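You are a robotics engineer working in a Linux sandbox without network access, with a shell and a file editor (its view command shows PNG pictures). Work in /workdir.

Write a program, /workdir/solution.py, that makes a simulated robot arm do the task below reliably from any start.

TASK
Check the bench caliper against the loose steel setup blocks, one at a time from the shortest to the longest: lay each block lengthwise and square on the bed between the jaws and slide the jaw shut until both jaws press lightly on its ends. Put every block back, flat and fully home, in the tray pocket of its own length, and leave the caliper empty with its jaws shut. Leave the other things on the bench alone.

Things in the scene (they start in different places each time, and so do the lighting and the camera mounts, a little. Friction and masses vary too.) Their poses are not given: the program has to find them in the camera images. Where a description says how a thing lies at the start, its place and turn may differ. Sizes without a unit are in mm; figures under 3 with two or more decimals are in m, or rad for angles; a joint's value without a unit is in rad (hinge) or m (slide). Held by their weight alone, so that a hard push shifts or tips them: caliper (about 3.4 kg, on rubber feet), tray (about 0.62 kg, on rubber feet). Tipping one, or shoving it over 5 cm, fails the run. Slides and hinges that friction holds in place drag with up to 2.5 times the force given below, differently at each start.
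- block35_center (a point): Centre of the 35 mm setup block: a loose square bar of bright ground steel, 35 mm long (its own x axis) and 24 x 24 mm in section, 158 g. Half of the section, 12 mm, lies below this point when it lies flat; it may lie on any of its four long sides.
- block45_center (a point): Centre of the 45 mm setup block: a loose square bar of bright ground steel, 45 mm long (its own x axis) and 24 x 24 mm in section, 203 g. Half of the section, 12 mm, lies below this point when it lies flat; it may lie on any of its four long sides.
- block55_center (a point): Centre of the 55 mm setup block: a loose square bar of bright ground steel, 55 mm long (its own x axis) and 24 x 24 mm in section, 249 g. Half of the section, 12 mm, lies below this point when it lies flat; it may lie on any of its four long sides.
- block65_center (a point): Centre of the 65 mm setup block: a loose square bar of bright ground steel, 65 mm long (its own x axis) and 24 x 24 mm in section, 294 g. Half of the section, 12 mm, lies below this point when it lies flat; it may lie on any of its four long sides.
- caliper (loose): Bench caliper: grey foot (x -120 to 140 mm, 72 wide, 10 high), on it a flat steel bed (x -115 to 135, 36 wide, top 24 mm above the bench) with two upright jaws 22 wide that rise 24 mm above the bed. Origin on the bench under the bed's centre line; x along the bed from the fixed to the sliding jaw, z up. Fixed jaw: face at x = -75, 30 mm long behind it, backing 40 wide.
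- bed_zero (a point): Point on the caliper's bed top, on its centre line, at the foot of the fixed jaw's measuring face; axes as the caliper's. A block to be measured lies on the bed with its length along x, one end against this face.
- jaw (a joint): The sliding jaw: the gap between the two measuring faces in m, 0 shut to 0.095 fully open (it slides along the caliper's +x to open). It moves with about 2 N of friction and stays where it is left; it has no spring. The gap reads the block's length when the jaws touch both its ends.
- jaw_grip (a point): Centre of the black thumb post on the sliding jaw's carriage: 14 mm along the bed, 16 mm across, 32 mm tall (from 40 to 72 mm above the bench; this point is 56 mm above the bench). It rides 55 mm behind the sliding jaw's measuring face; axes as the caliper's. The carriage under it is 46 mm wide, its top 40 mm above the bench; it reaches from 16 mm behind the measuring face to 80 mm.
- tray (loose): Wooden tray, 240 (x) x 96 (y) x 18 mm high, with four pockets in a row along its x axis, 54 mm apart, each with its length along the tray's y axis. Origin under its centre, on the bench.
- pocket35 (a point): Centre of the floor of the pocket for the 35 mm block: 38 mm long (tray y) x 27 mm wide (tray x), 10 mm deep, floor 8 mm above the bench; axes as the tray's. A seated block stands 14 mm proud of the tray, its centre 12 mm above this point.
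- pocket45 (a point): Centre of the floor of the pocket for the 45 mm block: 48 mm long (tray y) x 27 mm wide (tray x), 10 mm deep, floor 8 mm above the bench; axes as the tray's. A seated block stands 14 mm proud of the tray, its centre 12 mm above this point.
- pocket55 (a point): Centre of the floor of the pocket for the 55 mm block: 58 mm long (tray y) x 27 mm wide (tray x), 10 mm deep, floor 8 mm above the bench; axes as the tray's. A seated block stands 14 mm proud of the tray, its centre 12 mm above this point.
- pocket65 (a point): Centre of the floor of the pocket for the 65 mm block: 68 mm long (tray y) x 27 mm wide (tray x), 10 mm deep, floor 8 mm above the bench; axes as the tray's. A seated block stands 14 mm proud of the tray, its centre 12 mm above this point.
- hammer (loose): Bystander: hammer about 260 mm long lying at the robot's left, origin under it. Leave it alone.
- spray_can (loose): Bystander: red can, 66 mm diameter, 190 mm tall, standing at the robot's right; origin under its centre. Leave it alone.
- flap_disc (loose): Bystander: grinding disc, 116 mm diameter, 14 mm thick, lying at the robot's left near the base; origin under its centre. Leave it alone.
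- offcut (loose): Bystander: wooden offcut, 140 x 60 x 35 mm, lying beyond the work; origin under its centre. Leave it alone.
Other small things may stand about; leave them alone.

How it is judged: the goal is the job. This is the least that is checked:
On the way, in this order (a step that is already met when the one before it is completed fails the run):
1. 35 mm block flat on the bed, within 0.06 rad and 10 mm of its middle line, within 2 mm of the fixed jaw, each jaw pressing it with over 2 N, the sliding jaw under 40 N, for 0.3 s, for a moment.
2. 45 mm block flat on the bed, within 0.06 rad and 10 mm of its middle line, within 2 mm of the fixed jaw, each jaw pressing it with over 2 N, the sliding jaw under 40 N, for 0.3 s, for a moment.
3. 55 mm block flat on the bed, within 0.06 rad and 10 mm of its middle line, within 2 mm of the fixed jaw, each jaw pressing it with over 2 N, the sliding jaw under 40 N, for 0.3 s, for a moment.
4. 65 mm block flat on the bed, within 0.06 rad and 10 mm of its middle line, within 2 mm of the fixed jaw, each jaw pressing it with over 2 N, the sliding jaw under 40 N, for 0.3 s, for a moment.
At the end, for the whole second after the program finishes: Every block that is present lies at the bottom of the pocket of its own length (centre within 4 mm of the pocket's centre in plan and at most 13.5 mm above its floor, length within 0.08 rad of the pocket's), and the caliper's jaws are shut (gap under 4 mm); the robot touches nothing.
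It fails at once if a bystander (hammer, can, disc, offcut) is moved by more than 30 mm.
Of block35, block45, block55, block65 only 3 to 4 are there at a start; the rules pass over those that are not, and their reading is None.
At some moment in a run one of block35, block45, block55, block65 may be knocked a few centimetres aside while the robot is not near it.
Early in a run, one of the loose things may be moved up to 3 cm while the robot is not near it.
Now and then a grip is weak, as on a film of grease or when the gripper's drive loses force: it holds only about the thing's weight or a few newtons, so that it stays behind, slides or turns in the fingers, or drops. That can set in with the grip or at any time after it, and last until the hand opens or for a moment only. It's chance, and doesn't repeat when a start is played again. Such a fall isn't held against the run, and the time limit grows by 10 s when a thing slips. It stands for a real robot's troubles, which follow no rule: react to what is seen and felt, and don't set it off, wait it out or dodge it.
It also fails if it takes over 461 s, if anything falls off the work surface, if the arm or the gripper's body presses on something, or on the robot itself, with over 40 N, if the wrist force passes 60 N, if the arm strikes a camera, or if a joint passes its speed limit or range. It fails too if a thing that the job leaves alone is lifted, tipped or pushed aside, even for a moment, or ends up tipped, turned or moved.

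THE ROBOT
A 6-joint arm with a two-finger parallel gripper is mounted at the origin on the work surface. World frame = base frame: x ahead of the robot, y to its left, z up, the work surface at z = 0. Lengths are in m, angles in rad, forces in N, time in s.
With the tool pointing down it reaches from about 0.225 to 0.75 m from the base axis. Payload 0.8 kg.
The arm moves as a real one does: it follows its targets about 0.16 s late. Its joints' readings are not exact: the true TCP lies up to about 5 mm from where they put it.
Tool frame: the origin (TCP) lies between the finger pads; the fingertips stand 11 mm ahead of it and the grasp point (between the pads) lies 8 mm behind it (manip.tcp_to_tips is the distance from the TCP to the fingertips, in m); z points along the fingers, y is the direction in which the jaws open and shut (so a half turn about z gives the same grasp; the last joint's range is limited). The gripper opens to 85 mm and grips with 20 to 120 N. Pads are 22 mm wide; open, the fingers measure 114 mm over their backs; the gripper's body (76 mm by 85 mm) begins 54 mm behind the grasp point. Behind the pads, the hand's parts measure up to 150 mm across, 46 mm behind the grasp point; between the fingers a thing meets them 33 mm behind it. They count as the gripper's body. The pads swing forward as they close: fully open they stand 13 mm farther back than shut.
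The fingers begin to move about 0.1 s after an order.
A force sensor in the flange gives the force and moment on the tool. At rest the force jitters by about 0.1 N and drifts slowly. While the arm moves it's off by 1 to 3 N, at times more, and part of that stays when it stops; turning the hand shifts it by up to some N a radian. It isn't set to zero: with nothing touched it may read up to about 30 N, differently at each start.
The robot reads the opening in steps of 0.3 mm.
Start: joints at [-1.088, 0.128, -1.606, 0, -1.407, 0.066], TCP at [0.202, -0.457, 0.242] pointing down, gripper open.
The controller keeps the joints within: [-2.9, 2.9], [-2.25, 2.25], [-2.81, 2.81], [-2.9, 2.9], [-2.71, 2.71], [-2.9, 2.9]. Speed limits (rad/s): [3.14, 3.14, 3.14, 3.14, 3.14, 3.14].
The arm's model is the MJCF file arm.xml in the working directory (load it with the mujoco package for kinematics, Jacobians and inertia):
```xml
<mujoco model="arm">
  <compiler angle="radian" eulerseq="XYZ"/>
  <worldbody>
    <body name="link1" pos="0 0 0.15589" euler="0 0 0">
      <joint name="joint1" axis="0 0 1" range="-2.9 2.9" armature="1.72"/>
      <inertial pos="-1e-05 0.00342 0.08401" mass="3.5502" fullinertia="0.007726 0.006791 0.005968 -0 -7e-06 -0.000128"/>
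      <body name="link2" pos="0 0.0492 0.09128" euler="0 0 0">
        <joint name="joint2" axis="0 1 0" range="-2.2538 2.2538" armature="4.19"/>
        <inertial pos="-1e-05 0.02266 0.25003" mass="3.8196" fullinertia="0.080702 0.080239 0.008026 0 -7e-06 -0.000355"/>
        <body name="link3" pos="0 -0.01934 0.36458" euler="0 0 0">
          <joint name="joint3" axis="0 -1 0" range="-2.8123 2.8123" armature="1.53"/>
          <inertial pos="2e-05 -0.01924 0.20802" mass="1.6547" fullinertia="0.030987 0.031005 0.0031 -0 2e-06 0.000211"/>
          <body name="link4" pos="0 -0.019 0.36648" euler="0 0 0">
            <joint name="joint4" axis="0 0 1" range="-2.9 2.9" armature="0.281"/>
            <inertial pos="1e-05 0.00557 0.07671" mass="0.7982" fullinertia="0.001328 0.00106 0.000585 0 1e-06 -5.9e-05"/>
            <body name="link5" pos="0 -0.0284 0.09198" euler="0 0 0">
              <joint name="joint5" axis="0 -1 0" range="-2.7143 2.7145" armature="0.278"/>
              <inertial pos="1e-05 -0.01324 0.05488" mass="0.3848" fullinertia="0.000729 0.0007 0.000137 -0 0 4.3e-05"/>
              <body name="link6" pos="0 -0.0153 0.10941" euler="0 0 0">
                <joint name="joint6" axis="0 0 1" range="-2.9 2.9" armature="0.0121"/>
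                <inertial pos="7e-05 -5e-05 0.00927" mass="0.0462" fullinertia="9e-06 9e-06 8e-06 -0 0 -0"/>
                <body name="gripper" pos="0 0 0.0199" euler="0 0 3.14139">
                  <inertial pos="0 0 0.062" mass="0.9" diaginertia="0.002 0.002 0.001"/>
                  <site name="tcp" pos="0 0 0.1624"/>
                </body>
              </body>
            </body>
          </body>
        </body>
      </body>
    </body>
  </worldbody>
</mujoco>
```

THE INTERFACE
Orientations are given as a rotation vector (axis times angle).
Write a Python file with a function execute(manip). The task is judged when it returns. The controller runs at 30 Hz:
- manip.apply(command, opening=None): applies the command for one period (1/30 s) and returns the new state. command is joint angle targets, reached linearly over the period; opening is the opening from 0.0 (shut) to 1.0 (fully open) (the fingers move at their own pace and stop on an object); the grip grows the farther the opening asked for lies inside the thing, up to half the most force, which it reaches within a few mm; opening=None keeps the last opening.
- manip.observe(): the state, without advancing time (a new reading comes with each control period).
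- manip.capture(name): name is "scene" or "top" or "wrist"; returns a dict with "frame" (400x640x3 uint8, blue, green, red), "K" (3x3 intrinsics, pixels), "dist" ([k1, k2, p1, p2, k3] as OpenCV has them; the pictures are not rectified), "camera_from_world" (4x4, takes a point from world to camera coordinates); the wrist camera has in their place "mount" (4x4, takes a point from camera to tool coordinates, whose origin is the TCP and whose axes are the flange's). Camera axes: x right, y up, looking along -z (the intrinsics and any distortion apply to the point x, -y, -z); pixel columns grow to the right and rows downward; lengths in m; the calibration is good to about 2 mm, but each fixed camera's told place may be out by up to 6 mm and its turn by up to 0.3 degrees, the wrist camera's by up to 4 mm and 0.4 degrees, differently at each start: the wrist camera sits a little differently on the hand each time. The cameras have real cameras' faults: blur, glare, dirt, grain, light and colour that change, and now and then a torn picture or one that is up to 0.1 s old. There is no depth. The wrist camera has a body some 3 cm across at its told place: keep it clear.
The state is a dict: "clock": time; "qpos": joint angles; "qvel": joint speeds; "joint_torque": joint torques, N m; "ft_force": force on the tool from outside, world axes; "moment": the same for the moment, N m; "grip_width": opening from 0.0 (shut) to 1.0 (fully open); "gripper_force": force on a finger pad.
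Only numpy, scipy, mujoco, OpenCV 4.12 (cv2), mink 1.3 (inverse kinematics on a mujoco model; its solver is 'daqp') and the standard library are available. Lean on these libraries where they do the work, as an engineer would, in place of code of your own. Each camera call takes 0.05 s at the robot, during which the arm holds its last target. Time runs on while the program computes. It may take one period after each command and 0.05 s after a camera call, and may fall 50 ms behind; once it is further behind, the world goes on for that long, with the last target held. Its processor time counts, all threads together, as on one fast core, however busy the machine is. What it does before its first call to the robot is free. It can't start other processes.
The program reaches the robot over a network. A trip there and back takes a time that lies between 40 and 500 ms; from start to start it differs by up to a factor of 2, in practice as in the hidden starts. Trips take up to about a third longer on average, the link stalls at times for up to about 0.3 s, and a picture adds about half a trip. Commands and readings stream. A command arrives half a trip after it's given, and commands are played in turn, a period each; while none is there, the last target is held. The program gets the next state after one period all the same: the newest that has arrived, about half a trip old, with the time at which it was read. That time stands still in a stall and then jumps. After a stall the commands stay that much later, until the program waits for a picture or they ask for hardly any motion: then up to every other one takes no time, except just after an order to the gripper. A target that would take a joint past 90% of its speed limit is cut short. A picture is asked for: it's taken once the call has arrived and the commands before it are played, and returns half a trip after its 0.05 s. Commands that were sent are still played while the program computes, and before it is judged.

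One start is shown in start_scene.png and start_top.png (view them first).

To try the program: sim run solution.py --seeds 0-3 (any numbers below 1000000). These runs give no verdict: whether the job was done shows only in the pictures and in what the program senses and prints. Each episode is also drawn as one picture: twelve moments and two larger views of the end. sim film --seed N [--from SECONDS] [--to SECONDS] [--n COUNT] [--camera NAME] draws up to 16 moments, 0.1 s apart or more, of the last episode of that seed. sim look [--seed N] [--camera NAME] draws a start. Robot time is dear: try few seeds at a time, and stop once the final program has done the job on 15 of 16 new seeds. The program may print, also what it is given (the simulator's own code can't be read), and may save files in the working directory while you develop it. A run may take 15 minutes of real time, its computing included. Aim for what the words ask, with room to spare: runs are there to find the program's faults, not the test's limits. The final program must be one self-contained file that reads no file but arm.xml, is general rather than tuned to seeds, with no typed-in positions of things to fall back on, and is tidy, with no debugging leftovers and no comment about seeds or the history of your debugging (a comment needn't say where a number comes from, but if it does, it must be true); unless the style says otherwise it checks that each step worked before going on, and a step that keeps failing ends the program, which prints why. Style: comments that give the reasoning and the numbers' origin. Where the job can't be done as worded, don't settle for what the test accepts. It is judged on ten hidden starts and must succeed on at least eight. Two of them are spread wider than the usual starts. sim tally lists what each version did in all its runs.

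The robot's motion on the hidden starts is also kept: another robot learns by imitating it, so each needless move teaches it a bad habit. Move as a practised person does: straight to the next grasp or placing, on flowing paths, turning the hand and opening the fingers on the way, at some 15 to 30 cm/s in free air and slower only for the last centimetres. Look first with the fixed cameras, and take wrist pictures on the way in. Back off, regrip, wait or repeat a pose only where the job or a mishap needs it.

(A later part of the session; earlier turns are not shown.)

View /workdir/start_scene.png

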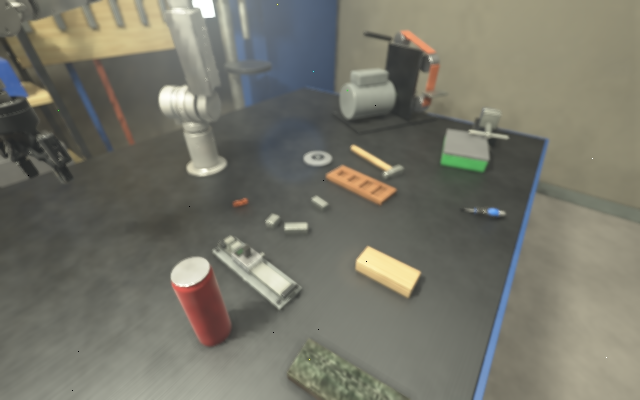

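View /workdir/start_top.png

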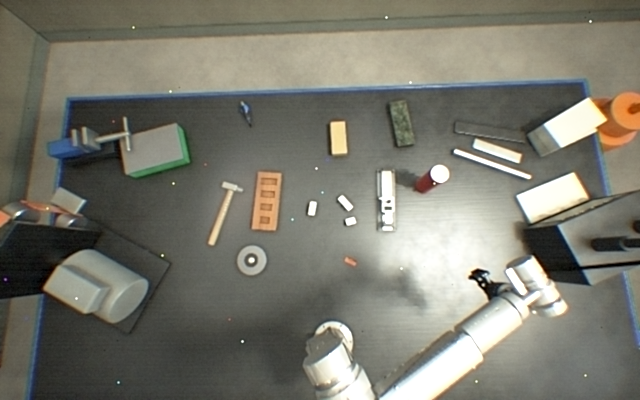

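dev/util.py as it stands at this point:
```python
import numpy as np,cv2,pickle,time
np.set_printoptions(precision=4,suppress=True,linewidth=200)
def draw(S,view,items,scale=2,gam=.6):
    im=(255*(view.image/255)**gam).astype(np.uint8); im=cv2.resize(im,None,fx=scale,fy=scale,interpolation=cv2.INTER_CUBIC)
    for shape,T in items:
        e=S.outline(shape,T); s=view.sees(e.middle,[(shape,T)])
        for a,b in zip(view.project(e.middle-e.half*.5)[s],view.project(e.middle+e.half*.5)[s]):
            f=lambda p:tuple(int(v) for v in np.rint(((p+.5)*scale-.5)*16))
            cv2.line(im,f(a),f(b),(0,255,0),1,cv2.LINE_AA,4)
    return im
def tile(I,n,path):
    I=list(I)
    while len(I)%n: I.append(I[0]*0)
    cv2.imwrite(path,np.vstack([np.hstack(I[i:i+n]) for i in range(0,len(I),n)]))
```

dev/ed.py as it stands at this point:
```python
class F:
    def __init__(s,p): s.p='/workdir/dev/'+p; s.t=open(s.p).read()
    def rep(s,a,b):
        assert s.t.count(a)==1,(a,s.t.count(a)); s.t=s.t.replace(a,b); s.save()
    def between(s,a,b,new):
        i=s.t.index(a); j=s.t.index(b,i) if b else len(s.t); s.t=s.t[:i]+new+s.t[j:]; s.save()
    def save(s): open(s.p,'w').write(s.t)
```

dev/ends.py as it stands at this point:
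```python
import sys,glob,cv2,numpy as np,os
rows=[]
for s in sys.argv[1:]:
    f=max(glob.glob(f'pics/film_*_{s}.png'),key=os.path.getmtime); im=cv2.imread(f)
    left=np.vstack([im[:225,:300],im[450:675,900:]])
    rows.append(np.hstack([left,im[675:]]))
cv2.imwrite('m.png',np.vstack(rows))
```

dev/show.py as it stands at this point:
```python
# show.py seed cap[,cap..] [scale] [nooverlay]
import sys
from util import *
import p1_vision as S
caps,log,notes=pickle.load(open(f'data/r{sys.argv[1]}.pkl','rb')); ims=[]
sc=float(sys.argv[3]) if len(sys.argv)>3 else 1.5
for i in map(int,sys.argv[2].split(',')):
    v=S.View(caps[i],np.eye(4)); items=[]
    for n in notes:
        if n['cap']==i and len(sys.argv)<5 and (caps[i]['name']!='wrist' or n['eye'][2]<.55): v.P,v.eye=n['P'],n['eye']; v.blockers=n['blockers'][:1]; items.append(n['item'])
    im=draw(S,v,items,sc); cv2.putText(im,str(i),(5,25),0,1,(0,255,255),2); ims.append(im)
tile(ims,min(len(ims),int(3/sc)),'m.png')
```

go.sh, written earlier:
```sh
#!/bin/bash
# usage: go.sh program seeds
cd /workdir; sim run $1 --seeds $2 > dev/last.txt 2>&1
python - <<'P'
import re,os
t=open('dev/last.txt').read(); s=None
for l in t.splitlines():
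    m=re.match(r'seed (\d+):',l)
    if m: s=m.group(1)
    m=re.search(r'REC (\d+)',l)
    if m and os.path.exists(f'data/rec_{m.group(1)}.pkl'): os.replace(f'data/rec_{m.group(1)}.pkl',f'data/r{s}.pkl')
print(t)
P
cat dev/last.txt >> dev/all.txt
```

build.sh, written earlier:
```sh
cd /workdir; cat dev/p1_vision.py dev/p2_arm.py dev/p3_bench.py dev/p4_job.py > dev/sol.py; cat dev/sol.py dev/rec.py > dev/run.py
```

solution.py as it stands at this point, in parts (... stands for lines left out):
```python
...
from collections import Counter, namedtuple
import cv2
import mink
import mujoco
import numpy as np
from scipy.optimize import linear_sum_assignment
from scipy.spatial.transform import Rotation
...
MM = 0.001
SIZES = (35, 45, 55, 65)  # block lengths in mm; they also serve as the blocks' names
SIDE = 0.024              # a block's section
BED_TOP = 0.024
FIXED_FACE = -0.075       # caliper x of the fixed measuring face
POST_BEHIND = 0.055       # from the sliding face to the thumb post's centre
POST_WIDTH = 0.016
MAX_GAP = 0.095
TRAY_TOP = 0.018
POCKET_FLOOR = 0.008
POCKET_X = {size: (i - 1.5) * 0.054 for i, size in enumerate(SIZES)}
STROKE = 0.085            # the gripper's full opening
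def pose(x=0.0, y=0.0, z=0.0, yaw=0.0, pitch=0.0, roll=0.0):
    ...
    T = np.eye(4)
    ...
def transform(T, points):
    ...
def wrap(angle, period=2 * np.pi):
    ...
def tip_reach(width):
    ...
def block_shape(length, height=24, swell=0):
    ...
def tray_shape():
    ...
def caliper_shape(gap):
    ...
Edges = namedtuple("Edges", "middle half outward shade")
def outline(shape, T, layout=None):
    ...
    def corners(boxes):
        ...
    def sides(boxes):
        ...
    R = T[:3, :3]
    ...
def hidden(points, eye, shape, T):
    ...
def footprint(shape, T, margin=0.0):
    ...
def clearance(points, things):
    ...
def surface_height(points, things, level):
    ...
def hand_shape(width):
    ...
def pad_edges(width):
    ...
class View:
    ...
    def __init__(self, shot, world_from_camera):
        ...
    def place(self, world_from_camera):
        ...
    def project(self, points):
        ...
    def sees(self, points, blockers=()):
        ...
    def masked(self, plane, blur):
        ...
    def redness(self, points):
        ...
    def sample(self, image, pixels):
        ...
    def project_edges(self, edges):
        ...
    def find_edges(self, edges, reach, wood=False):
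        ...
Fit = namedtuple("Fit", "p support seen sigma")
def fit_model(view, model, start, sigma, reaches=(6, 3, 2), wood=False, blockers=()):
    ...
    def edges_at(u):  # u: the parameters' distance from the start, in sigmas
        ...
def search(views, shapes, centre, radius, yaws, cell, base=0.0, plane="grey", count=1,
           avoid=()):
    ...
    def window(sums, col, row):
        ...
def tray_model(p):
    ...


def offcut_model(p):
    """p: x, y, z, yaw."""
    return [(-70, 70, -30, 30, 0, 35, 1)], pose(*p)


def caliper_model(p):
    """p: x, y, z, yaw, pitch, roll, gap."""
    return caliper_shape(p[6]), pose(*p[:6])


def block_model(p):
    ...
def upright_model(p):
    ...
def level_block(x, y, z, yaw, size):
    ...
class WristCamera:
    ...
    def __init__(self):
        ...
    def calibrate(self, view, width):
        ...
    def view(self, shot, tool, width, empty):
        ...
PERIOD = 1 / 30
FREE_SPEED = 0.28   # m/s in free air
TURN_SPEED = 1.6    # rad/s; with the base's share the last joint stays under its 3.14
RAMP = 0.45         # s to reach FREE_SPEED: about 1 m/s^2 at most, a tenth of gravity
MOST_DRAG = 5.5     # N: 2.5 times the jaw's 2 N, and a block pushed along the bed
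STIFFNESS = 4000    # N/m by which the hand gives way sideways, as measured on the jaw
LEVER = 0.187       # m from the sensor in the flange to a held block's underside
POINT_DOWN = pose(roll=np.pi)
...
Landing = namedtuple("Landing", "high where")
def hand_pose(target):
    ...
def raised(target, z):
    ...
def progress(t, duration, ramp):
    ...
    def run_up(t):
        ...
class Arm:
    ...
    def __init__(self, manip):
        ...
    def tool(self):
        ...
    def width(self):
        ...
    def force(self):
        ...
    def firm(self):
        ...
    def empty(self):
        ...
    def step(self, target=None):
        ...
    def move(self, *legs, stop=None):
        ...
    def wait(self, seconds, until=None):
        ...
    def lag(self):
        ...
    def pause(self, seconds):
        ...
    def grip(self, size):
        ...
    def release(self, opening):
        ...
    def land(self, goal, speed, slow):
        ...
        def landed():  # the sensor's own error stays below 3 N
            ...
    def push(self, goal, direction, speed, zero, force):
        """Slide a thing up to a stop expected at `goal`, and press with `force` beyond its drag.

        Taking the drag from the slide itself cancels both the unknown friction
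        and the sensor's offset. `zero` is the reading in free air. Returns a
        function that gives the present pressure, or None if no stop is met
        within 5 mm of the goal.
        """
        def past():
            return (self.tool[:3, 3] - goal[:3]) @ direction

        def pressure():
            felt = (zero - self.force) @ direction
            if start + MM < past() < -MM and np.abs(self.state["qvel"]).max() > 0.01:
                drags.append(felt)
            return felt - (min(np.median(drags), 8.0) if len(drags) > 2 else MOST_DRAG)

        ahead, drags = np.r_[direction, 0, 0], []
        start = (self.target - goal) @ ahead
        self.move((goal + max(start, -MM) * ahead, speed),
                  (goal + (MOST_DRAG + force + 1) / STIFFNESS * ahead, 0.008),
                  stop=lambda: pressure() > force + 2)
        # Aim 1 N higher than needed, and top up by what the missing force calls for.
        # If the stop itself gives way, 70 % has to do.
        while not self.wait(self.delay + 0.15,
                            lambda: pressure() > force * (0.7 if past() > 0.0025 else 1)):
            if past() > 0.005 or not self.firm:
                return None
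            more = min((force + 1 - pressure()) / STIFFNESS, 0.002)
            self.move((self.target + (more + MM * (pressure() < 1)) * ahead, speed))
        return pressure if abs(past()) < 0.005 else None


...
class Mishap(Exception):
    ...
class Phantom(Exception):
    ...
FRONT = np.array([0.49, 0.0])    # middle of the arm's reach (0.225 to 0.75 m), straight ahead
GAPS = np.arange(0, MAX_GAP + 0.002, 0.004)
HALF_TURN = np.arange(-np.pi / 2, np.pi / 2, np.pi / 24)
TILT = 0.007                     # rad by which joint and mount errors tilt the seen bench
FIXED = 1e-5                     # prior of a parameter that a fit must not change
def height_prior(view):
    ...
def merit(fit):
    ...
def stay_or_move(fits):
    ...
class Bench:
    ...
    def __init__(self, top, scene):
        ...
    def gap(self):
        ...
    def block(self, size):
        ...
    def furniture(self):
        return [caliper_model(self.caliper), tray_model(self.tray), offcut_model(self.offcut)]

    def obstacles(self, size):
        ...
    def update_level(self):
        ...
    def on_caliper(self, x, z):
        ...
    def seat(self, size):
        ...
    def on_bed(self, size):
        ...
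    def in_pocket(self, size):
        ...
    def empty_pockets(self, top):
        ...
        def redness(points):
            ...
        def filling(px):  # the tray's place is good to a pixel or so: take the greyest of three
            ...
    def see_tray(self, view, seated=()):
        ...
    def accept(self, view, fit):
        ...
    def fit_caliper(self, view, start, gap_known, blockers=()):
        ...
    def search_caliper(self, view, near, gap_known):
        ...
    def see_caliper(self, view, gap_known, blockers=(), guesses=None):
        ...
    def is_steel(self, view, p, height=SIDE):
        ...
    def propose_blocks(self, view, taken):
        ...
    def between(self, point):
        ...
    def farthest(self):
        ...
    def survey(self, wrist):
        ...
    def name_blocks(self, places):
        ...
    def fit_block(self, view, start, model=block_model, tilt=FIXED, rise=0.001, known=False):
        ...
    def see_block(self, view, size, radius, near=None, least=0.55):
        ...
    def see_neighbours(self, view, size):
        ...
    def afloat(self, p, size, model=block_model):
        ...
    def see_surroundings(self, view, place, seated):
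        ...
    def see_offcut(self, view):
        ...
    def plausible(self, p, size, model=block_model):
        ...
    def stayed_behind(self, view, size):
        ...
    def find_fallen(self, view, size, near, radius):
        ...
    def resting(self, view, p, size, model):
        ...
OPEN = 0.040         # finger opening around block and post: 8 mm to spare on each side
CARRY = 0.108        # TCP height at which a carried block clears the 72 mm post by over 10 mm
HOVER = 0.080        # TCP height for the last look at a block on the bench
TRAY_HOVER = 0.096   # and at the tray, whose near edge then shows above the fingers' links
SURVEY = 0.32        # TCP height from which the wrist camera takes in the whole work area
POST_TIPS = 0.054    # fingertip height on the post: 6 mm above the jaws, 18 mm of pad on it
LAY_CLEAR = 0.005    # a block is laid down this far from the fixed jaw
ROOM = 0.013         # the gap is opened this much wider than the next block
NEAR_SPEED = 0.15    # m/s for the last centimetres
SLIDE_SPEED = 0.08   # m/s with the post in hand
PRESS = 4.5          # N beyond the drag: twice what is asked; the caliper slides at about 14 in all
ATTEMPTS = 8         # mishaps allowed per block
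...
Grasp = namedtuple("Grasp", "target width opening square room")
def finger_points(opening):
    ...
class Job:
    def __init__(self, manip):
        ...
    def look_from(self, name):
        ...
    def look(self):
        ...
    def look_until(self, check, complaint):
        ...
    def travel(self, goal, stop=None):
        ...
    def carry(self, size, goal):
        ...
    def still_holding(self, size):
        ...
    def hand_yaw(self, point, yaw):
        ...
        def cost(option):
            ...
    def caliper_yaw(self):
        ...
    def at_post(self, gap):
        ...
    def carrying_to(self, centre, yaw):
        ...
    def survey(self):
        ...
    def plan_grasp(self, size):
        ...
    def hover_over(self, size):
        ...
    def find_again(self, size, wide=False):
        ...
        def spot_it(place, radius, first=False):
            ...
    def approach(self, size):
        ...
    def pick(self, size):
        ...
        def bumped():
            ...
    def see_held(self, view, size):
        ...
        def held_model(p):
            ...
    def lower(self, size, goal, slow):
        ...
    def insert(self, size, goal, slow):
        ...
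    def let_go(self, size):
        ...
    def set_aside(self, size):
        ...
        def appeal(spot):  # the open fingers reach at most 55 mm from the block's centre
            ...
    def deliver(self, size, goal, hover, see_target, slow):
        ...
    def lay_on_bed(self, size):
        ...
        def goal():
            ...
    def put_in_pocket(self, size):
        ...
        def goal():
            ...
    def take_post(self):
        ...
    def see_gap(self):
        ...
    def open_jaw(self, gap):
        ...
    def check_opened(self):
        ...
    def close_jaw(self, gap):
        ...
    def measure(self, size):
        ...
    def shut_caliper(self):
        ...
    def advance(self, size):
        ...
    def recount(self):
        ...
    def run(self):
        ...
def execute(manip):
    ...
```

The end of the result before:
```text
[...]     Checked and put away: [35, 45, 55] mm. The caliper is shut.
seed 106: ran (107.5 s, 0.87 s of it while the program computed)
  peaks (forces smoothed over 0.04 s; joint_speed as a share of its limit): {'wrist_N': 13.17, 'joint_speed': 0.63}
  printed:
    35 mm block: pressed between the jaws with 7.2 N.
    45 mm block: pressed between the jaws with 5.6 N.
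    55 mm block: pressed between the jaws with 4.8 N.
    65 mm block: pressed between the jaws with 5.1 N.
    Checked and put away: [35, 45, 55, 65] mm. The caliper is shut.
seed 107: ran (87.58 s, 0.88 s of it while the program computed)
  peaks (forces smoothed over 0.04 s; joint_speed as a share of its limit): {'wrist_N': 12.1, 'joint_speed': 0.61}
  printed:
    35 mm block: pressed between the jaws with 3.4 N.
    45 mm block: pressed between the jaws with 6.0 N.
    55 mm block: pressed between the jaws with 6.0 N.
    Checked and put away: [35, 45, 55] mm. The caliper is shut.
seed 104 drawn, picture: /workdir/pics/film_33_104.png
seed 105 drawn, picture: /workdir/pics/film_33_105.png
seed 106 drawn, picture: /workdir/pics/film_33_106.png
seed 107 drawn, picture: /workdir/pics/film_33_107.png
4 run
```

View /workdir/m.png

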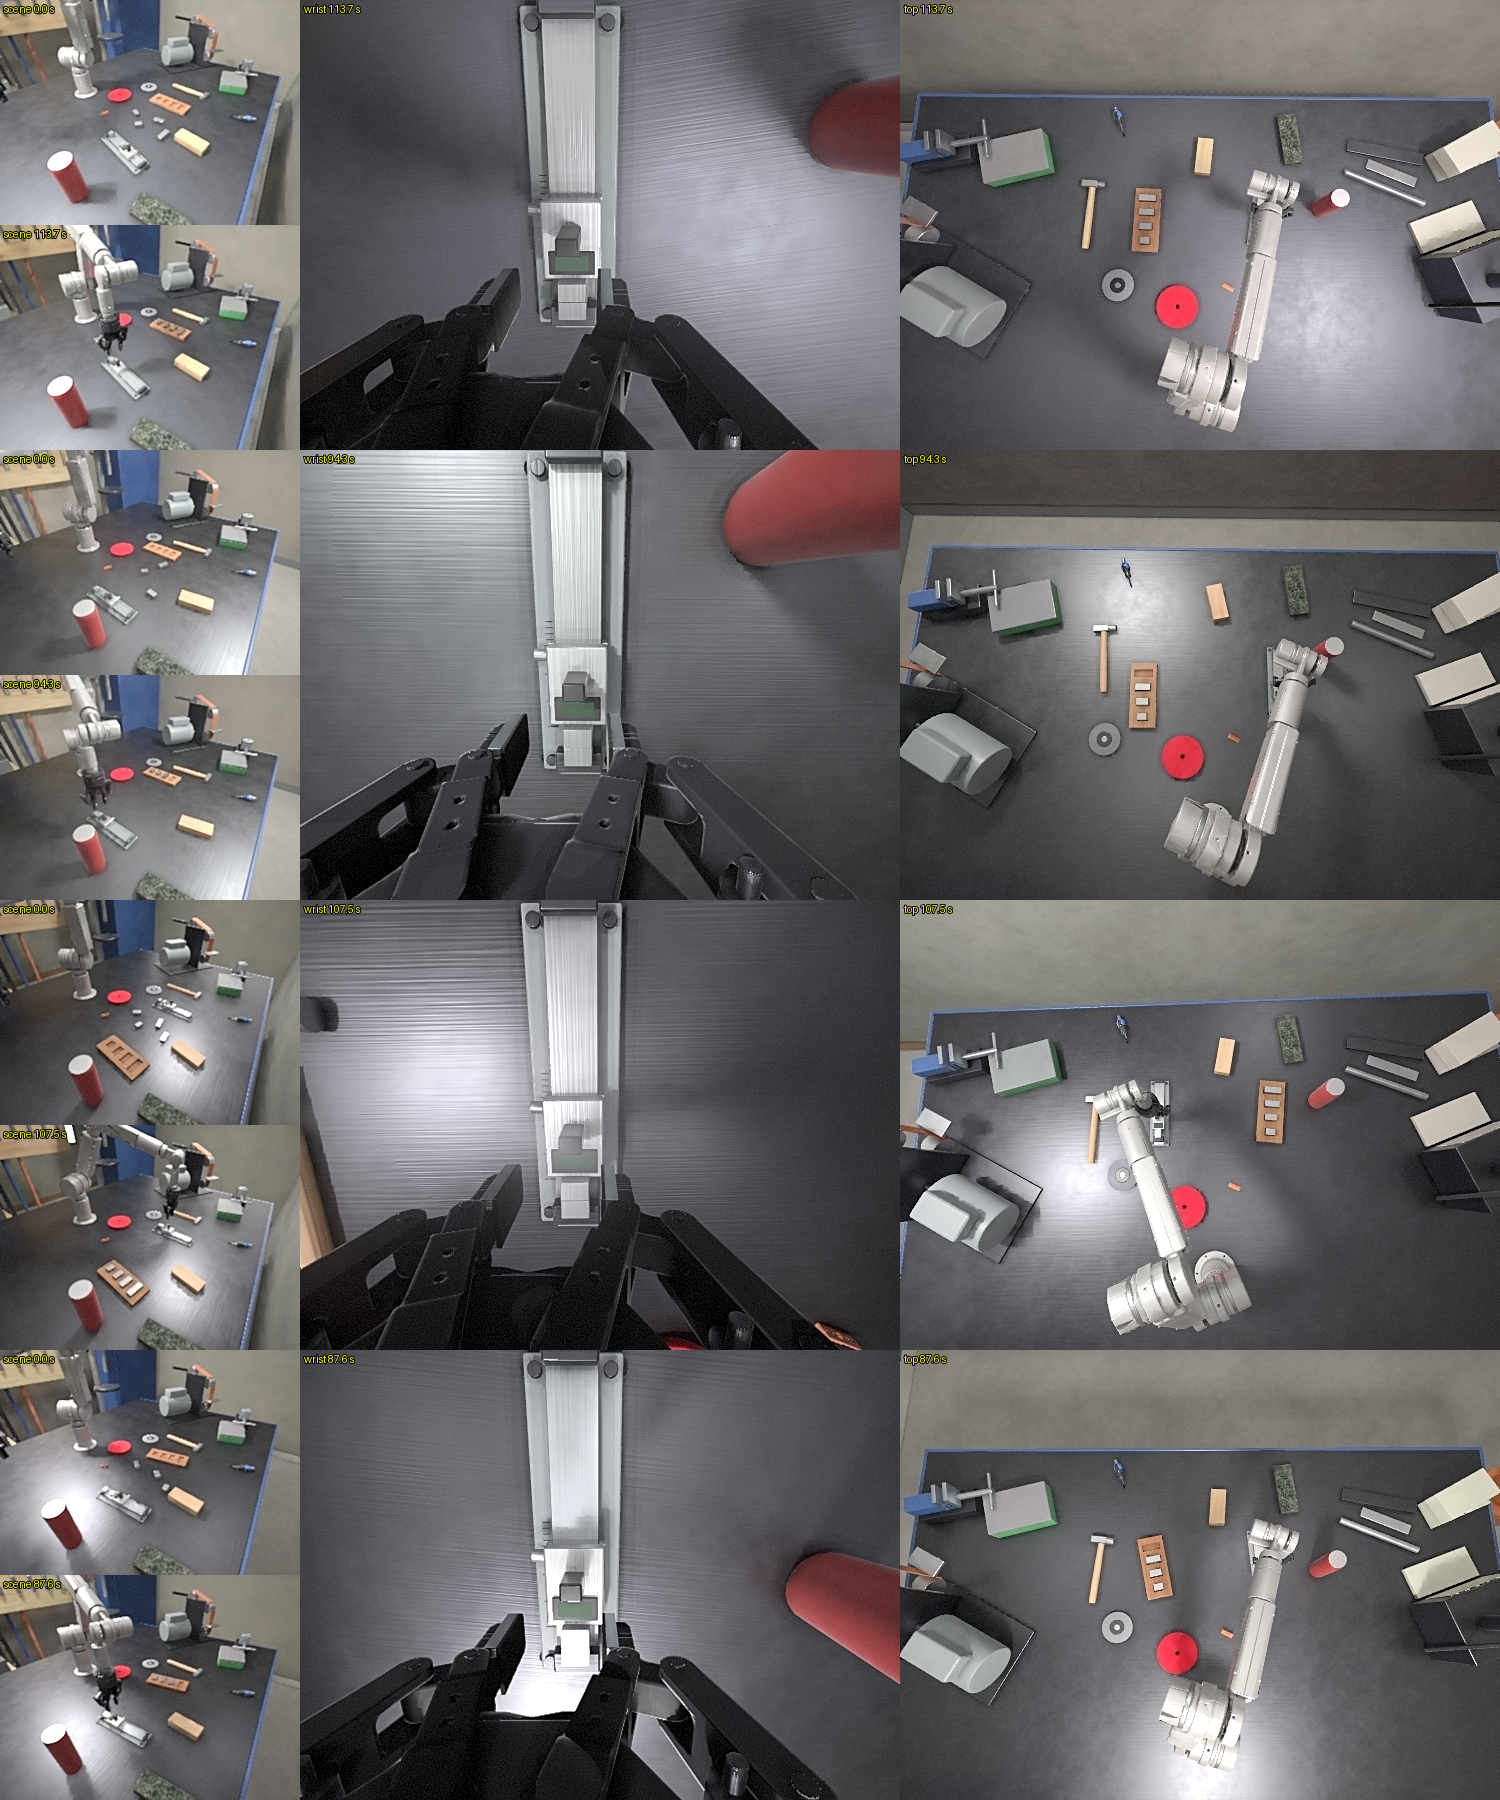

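```bash
cd /workdir && md5sum solution.py && cat > dev/t11.py <<'P'
# force along the bed whenever the post is in hand
import sys,glob
from util import *
from sol import *
class D:
    def observe(s): return dict(qpos=np.zeros(6))
A=Arm(D()); rows=[]
for r in (9,11,12,20,21,100,101):
    caps,log,notes=pickle.load(open(f'data/r{r}.pkl','rb'))
    yaw=max((n for n in notes if n['name']=='caliper_model'),key=lambda n:n['fit'][1])['fit'][0][3]; ax=pose(yaw=yaw)[:3,0]
    t=np.array([l[2]['clock'] for l in log]); f=np.array([l[2]['ft_force'] for l in log])@ax
    post=np.array([abs(l[1]*STROKE-.012)<1e-4 for l in log]); st=np.where(post[1:]&~post[:-1])[0]; en=np.where(~post[1:]&post[:-1])[0]
    ims=[]
    for a,b in list(zip(st,en))[-5:]:
        sl=slice(a,min(b+65,len(t))); im=np.full((260,400,3),255,np.uint8); x=[]
        for l in log[sl]: A.state=l[2]; x.append(A.tool[:3,3]@ax)
        x=np.array(x); z=f[sl][-1]
        for k in range(-8,16,2): cv2.line(im,(0,160-10*k),(400,160-10*k),(120,)*3 if k%10==0 else (225,)*3)
        T=(t[sl]-t[a])*55
        cv2.polylines(im,[np.c_[T,160-10*(f[sl]-z)].astype(np.int32)],False,(0,0,255),1,cv2.LINE_AA)
        cv2.polylines(im,[np.c_[T,250-(x-x[:b-a].min())*1e4].astype(np.int32)],False,(255,0,0),1,cv2.LINE_AA)
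        cv2.putText(im,str(r),(3,15),0,.5,(0,0,0)); im[:,0]=0; im[0]=0; ims.append(im)
    rows+=ims+[ims[0]*0]*(5-len(ims))
tile(rows,5,'m.png')
P
python dev/t11.py
```

View /workdir/m.png

```text
beb58ab06862720ef3c0459ef5e58911  solution.py
```

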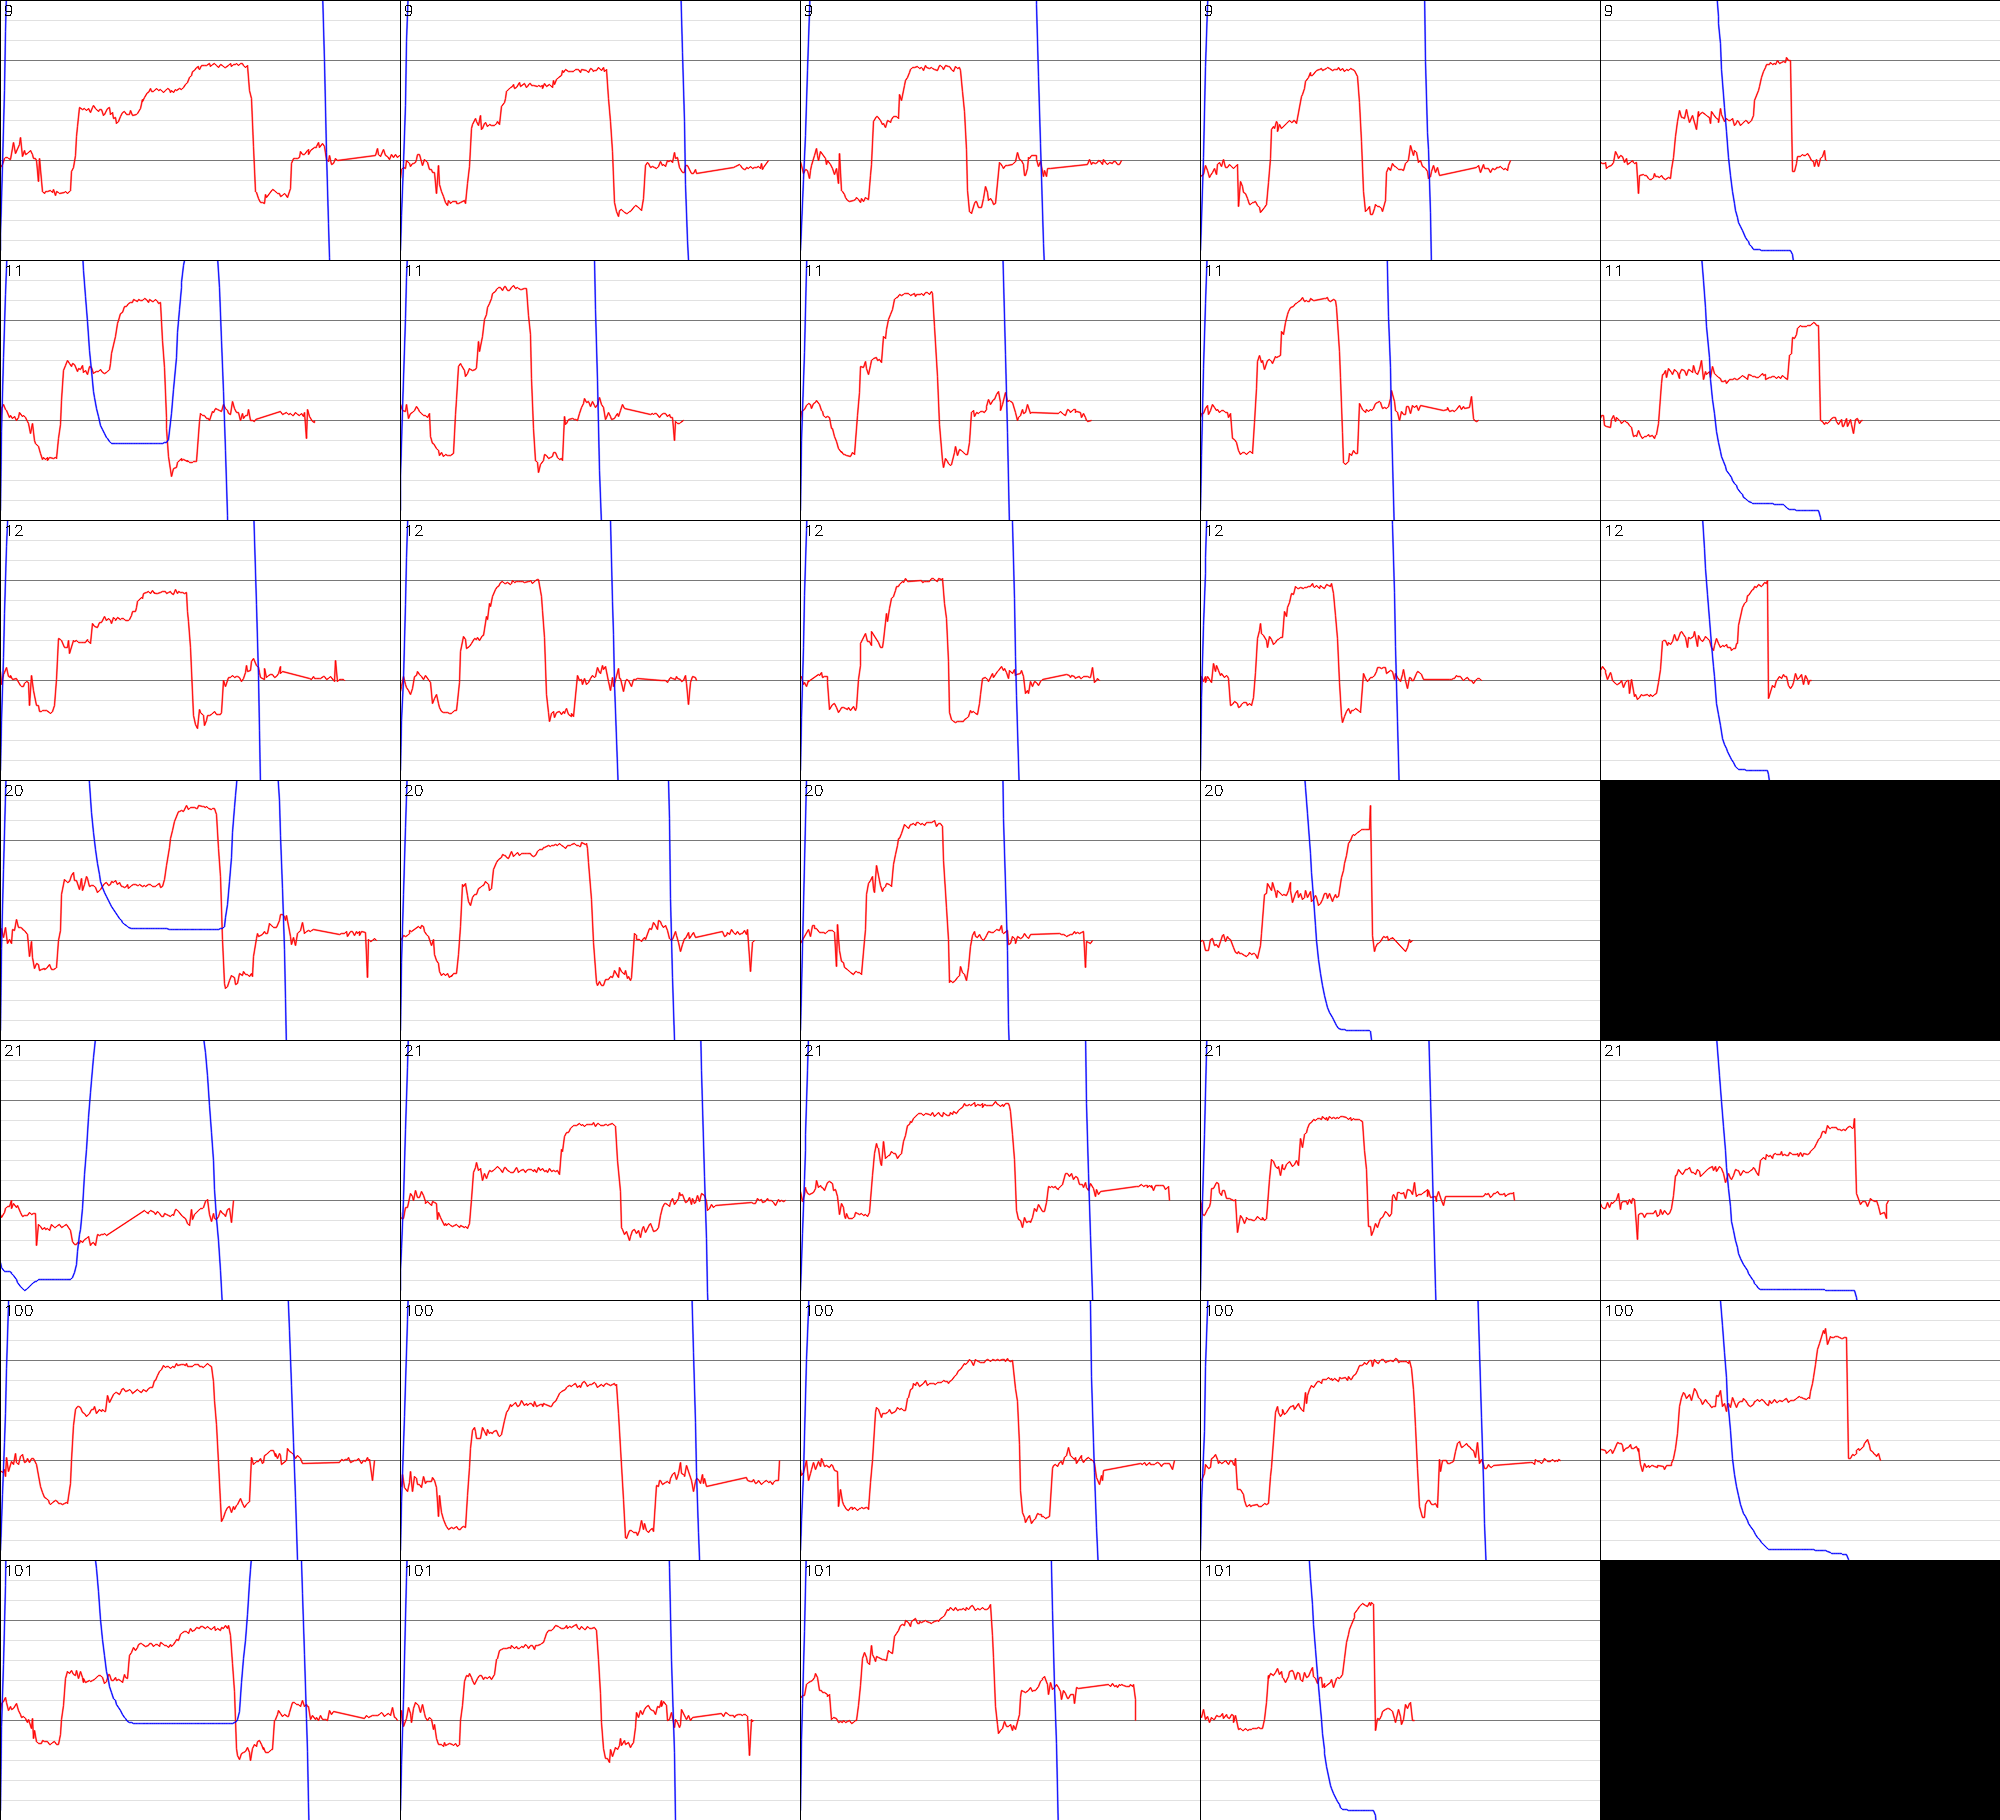

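```bash
cd /workdir/dev && python - <<'P'
from ed import F
f=F('p2_arm.py')
f.rep('''        ahead, drags = np.r_[direction, 0, 0], []
''','''        def enough():  # if the stop itself has given way by over 1 mm, 70 % has to do
            if pressure() > force / 2:
                contacts.append(past())
            return pressure() > force * (0.7 if contacts and past() > contacts[0] + MM else 1)

        ahead, drags, contacts = np.r_[direction, 0, 0], [], []
''')
f.rep('''        # If the stop itself gives way, 70 % has to do.
        while not self.wait(self.delay + 0.15,
                            lambda: pressure() > force * (0.7 if past() > 0.0025 else 1)):
''','''        while not self.wait(self.delay + 0.15, enough):
''')
f.rep('''            if pressure() > force / 2:
                contacts.append(past())
            return pressure() > force''','''            now = pressure()
            if now > force / 2:
                contacts.append(past())
            return now > force''')
P
cd ..; sh dev/build.sh; awk 'length>100' solution.py; python -m pyflakes solution.py; sed -n '/def push/,/^# -----/p' solution.py; md5sum solution.py; sim run solution.py --seeds 108-111 2>&1 | tee dev/final3.txt; python dev/ends.py 108 109 110 111
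```

View /workdir/m.png

```text
    def push(self, goal, direction, speed, zero, force):
        """Slide a thing up to a stop expected at `goal`, and press with `force` beyond its drag.

        Taking the drag from the slide itself cancels both the unknown friction
        and the sensor's offset. `zero` is the reading in free air. Returns a
        function that gives the present pressure, or None if no stop is met
        within 5 mm of the goal.
        """
        def past():
            return (self.tool[:3, 3] - goal[:3]) @ direction

        def pressure():
            felt = (zero - self.force) @ direction
            if start + MM < past() < -MM and np.abs(self.state["qvel"]).max() > 0.01:
                drags.append(felt)
            return felt - (min(np.median(drags), 8.0) if len(drags) > 2 else MOST_DRAG)

        def enough():  # if the stop itself has given way by over 1 mm, 70 % has to do
            now = pressure()
            if now > force / 2:
                contacts.append(past())
            return now > force * (0.7 if contacts and past() > contacts[0] + MM else 1)

        ahead, drags, contacts = np.r_[direction, 0, 0], [], []
        start = (self.target - goal) @ ahead
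        self.move((goal + max(start, -MM) * ahead, speed),
                  (goal + (MOST_DRAG + force + 1) / STIFFNESS * ahead, 0.008),
                  stop=lambda: pressure() > force + 2)
        # Aim 1 N higher than needed, and top up by what the missing force calls for.
        while not self.wait(self.delay + 0.15, enough):
            if past() > 0.005 or not self.firm:
                return None
            more = min((force + 1 - pressure()) / STIFFNESS, 0.002)
            self.move((self.target + (more + MM * (pressure() < 1)) * ahead, speed))
        return pressure if abs(past()) < 0.005 else None


# ---------------------------------------------------------------------------
07df0131a4b8cd9cc9ec21b0b66e1fbc  solution.py
seed 108: ran (106.59 s, 1.23 s of it while the program computed)
  peaks (forces smoothed over 0.04 s; joint_speed as a share of its limit): {'wrist_N': 12.72, 'joint_speed': 0.59}
  printed:
    35 mm block: the grip went weak, so the block was put down.
    35 mm block: pressed between the jaws with 5.3 N.
    45 mm block: pressed between the jaws with 7.2 N.
    55 mm block: pressed between the jaws with 6.4 N.
    65 mm block: pressed between the jaws with 6.4 N.
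    Checked and put away: [35, 45, 55, 65] mm. The caliper is shut.
seed 109: ran (87.54 s, 1.31 s of it while the program computed)
  peaks (forces smoothed over 0.04 s; joint_speed as a share of its limit): {'wrist_N': 11.63, 'joint_speed': 0.59}
  printed:
    35 mm block: pressed between the jaws with 5.2 N.
    45 mm block: pressed between the jaws with 4.3 N.
    45 mm block: the grip went weak, so the block was put down.
    65 mm block: pressed between the jaws with 5.6 N.
    Checked and put away: [35, 45, 65] mm. The caliper is shut.
seed 110: ran (111.55 s, 0.95 s of it while the program computed)
  peaks (forces smoothed over 0.04 s; joint_speed as a share of its limit): {'wrist_N': 14.43, 'joint_speed': 0.59}
  printed:
    35 mm block: pressed between the jaws with 4.7 N.
    45 mm block: the block slipped out of the fingers.
    45 mm block: pressed between the jaws with 4.5 N.
    55 mm block: it has been moved.
    55 mm block: pressed between the jaws with 5.7 N.
    65 mm block: pressed between the jaws with 4.5 N.
    Checked and put away: [35, 45, 55, 65] mm. The caliper is shut.
seed 111: ran (105.44 s, 0.86 s of it while the program computed)
  peaks (forces smoothed over 0.04 s; joint_speed as a share of its limit): {'wrist_N': 16.8, 'joint_speed': 0.64}
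  printed:
    35 mm block: pressed between the jaws with 7.2 N.
    35 mm block: the block turned or slid in the fingers.
    45 mm block: pressed between the jaws with 5.8 N.
    65 mm block: pressed between the jaws with 6.8 N.
    Checked and put away: [35, 45, 65] mm. The caliper is shut.
seed 108 drawn, picture: /workdir/pics/film_37_108.png
seed 109 drawn, picture: /workdir/pics/film_37_109.png
seed 110 drawn, picture: /workdir/pics/film_37_110.png
seed 111 drawn, picture: /workdir/pics/film_37_111.png
4 run
```

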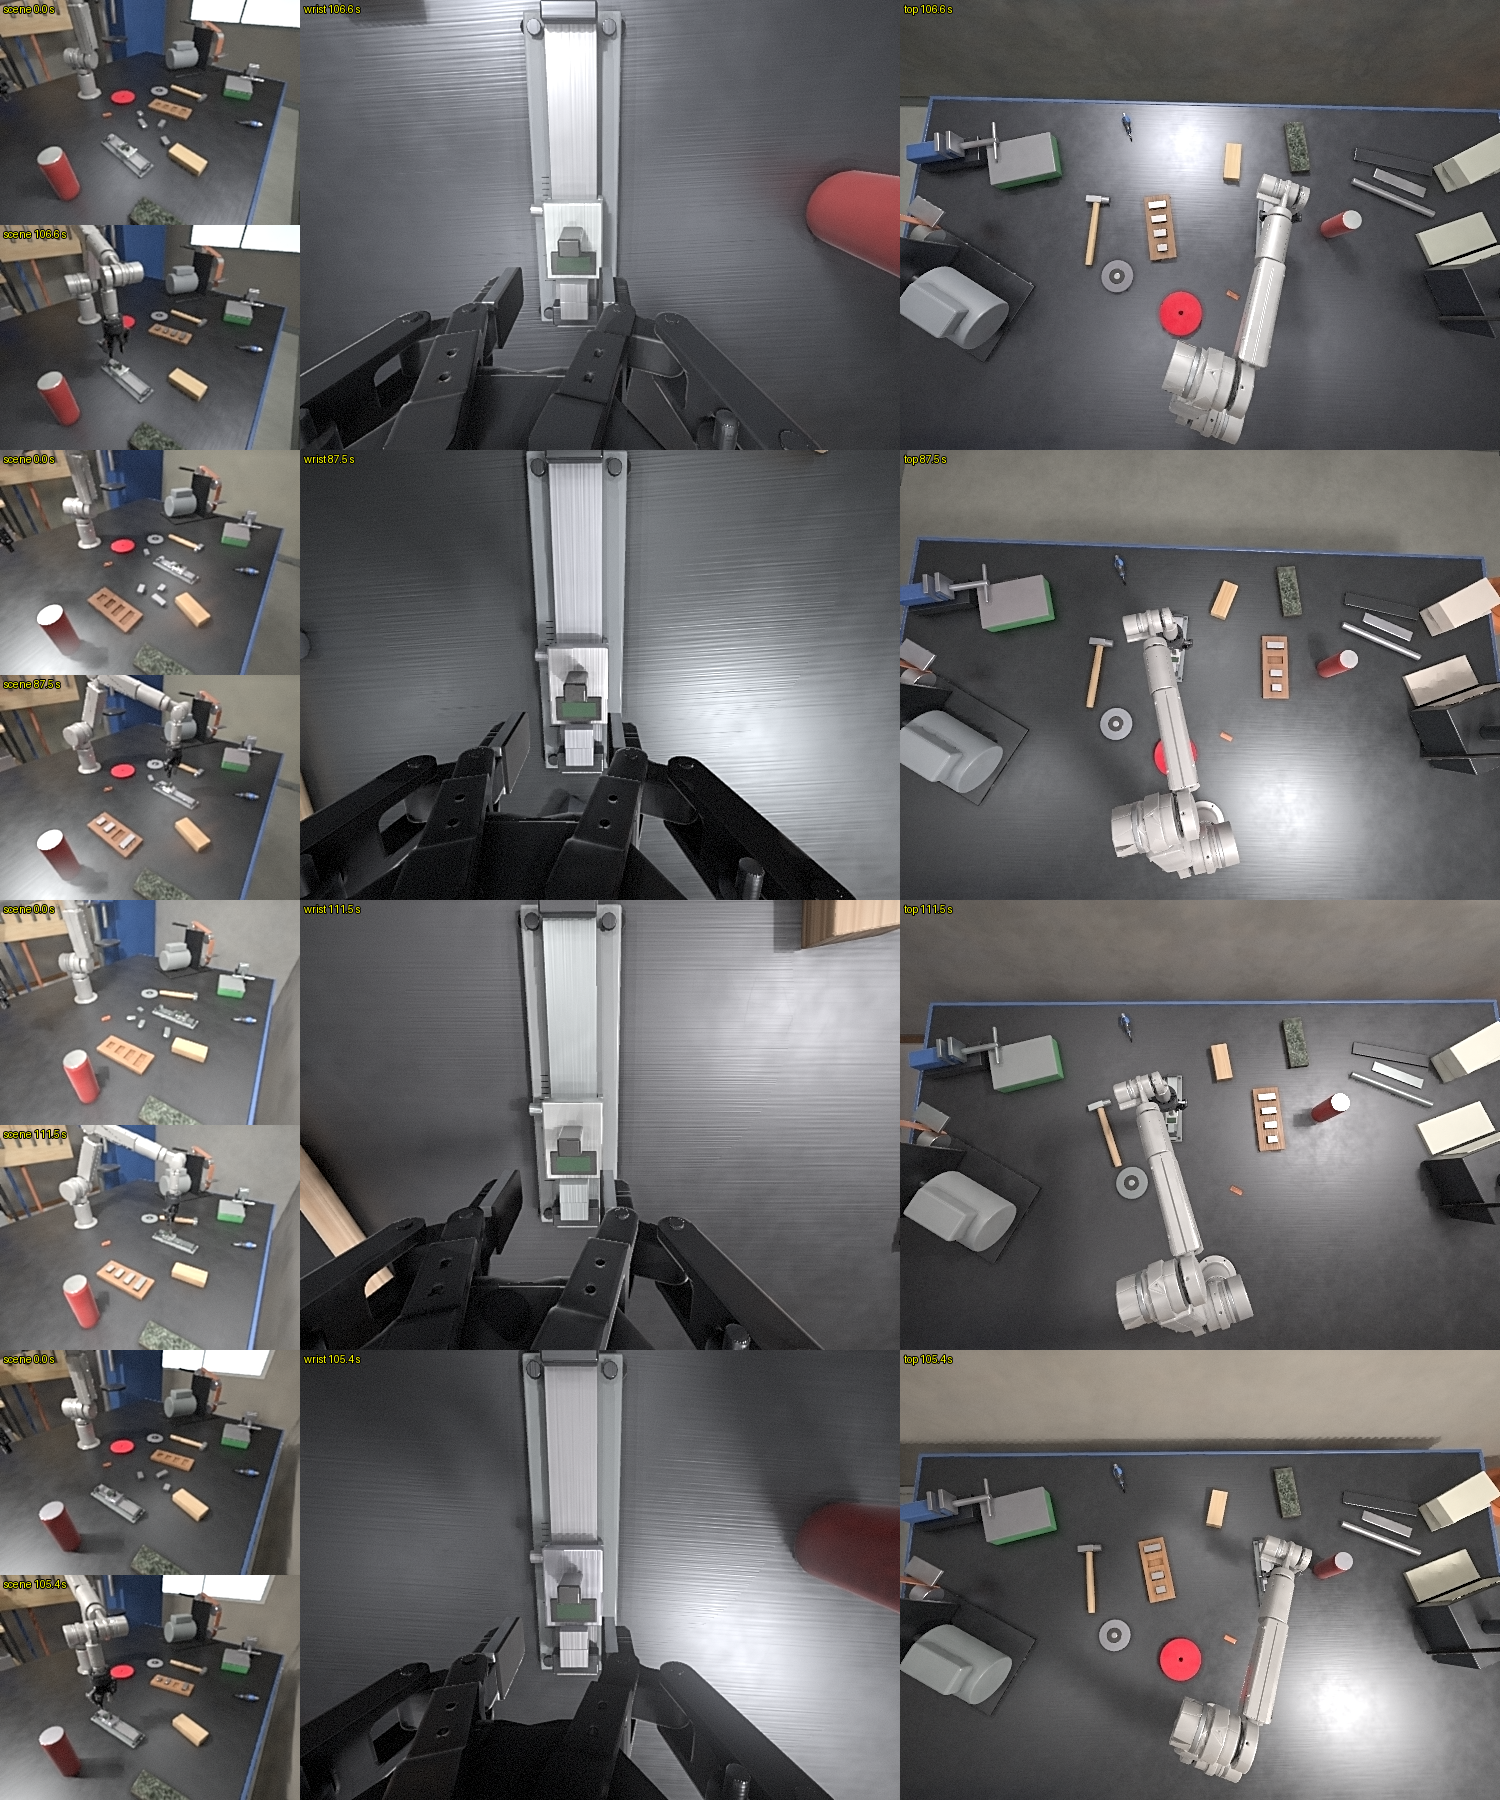

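```bash
cd /workdir && cat > dev/only_survey.py <<'P'


def _run(self):
    self.survey(); b=self.bench
    print('cal',b.caliper[[0,1,3]],'tray',b.tray[[0,1,3]],sorted(b.blocks),b.doubtful)
    for i in np.argsort(-b.evidence.max(1))[:5]: print(b.evidence[i].round(2),next(iter(b.places[i].values())).p[:2],{k:(round(float(f.p[6])*1000,1),round(float(f.support),2),round(float(f.seen),2)) for k,f in b.places[i].items()})
Job.run=_run
P
echo 'cat dev/sol.py dev/only_survey.py dev/rec.py > dev/look.py' >> dev/build.sh; sh dev/build.sh; dev/go.sh dev/look.py 109; python dev/show.py 109 0,2
```

View /workdir/m.png

```text
seed 109: ran (6.65 s, 0.89 s of it while the program computed)
  peaks (forces smoothed over 0.04 s; joint_speed as a share of its limit): {'wrist_N': 0.81, 'joint_speed': 0.22}
  printed:
    [5.2 #2] cal [ 0.6303  0.115  -0.0676] tray [ 0.5732 -0.2692 -0.0017] [35, 45, 65] set()
    [5.2 #2] [0.13 1.92 0.34 0.05] [ 0.5959 -0.1185] {0: (45.1, 0.99, 1.0), 1: (45.7, 0.98, 1.0), 2: (48.5, 0.97, 1.0)}
    [5.2 #2] [0.   0.01 0.2  1.87] [ 0.6999 -0.1198] {0: (65.8, 0.99, 1.0), 1: (65.3, 0.97, 1.0), 2: (65.7, 0.96, 1.0)}
    [5.2 #2] [1.82 0.38 0.06 0.  ] [ 0.669  -0.0513] {0: (35.1, 0.99, 1.0), 1: (36.5, 0.97, 1.0), 2: (39.5, 0.93, 1.0)}
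    [5.2 #2] [0.44 0.03 0.   0.15] [ 0.7201 -0.1229] {0: (67.5, 0.63, 0.96), 1: (29.2, 0.97, 0.69), 2: (27.6, 0.83, 0.81)}
    [5.2 #2] [0.   0.   0.32 0.  ] [0.4451 0.1468] {0: (54.4, 0.99, 1.0)}
    [5.2 #2] Checked and put away: [] mm. The caliper is shut.
    REC 123267
seed 109 drawn, picture: /workdir/pics/film_38_109.png
1 run
```

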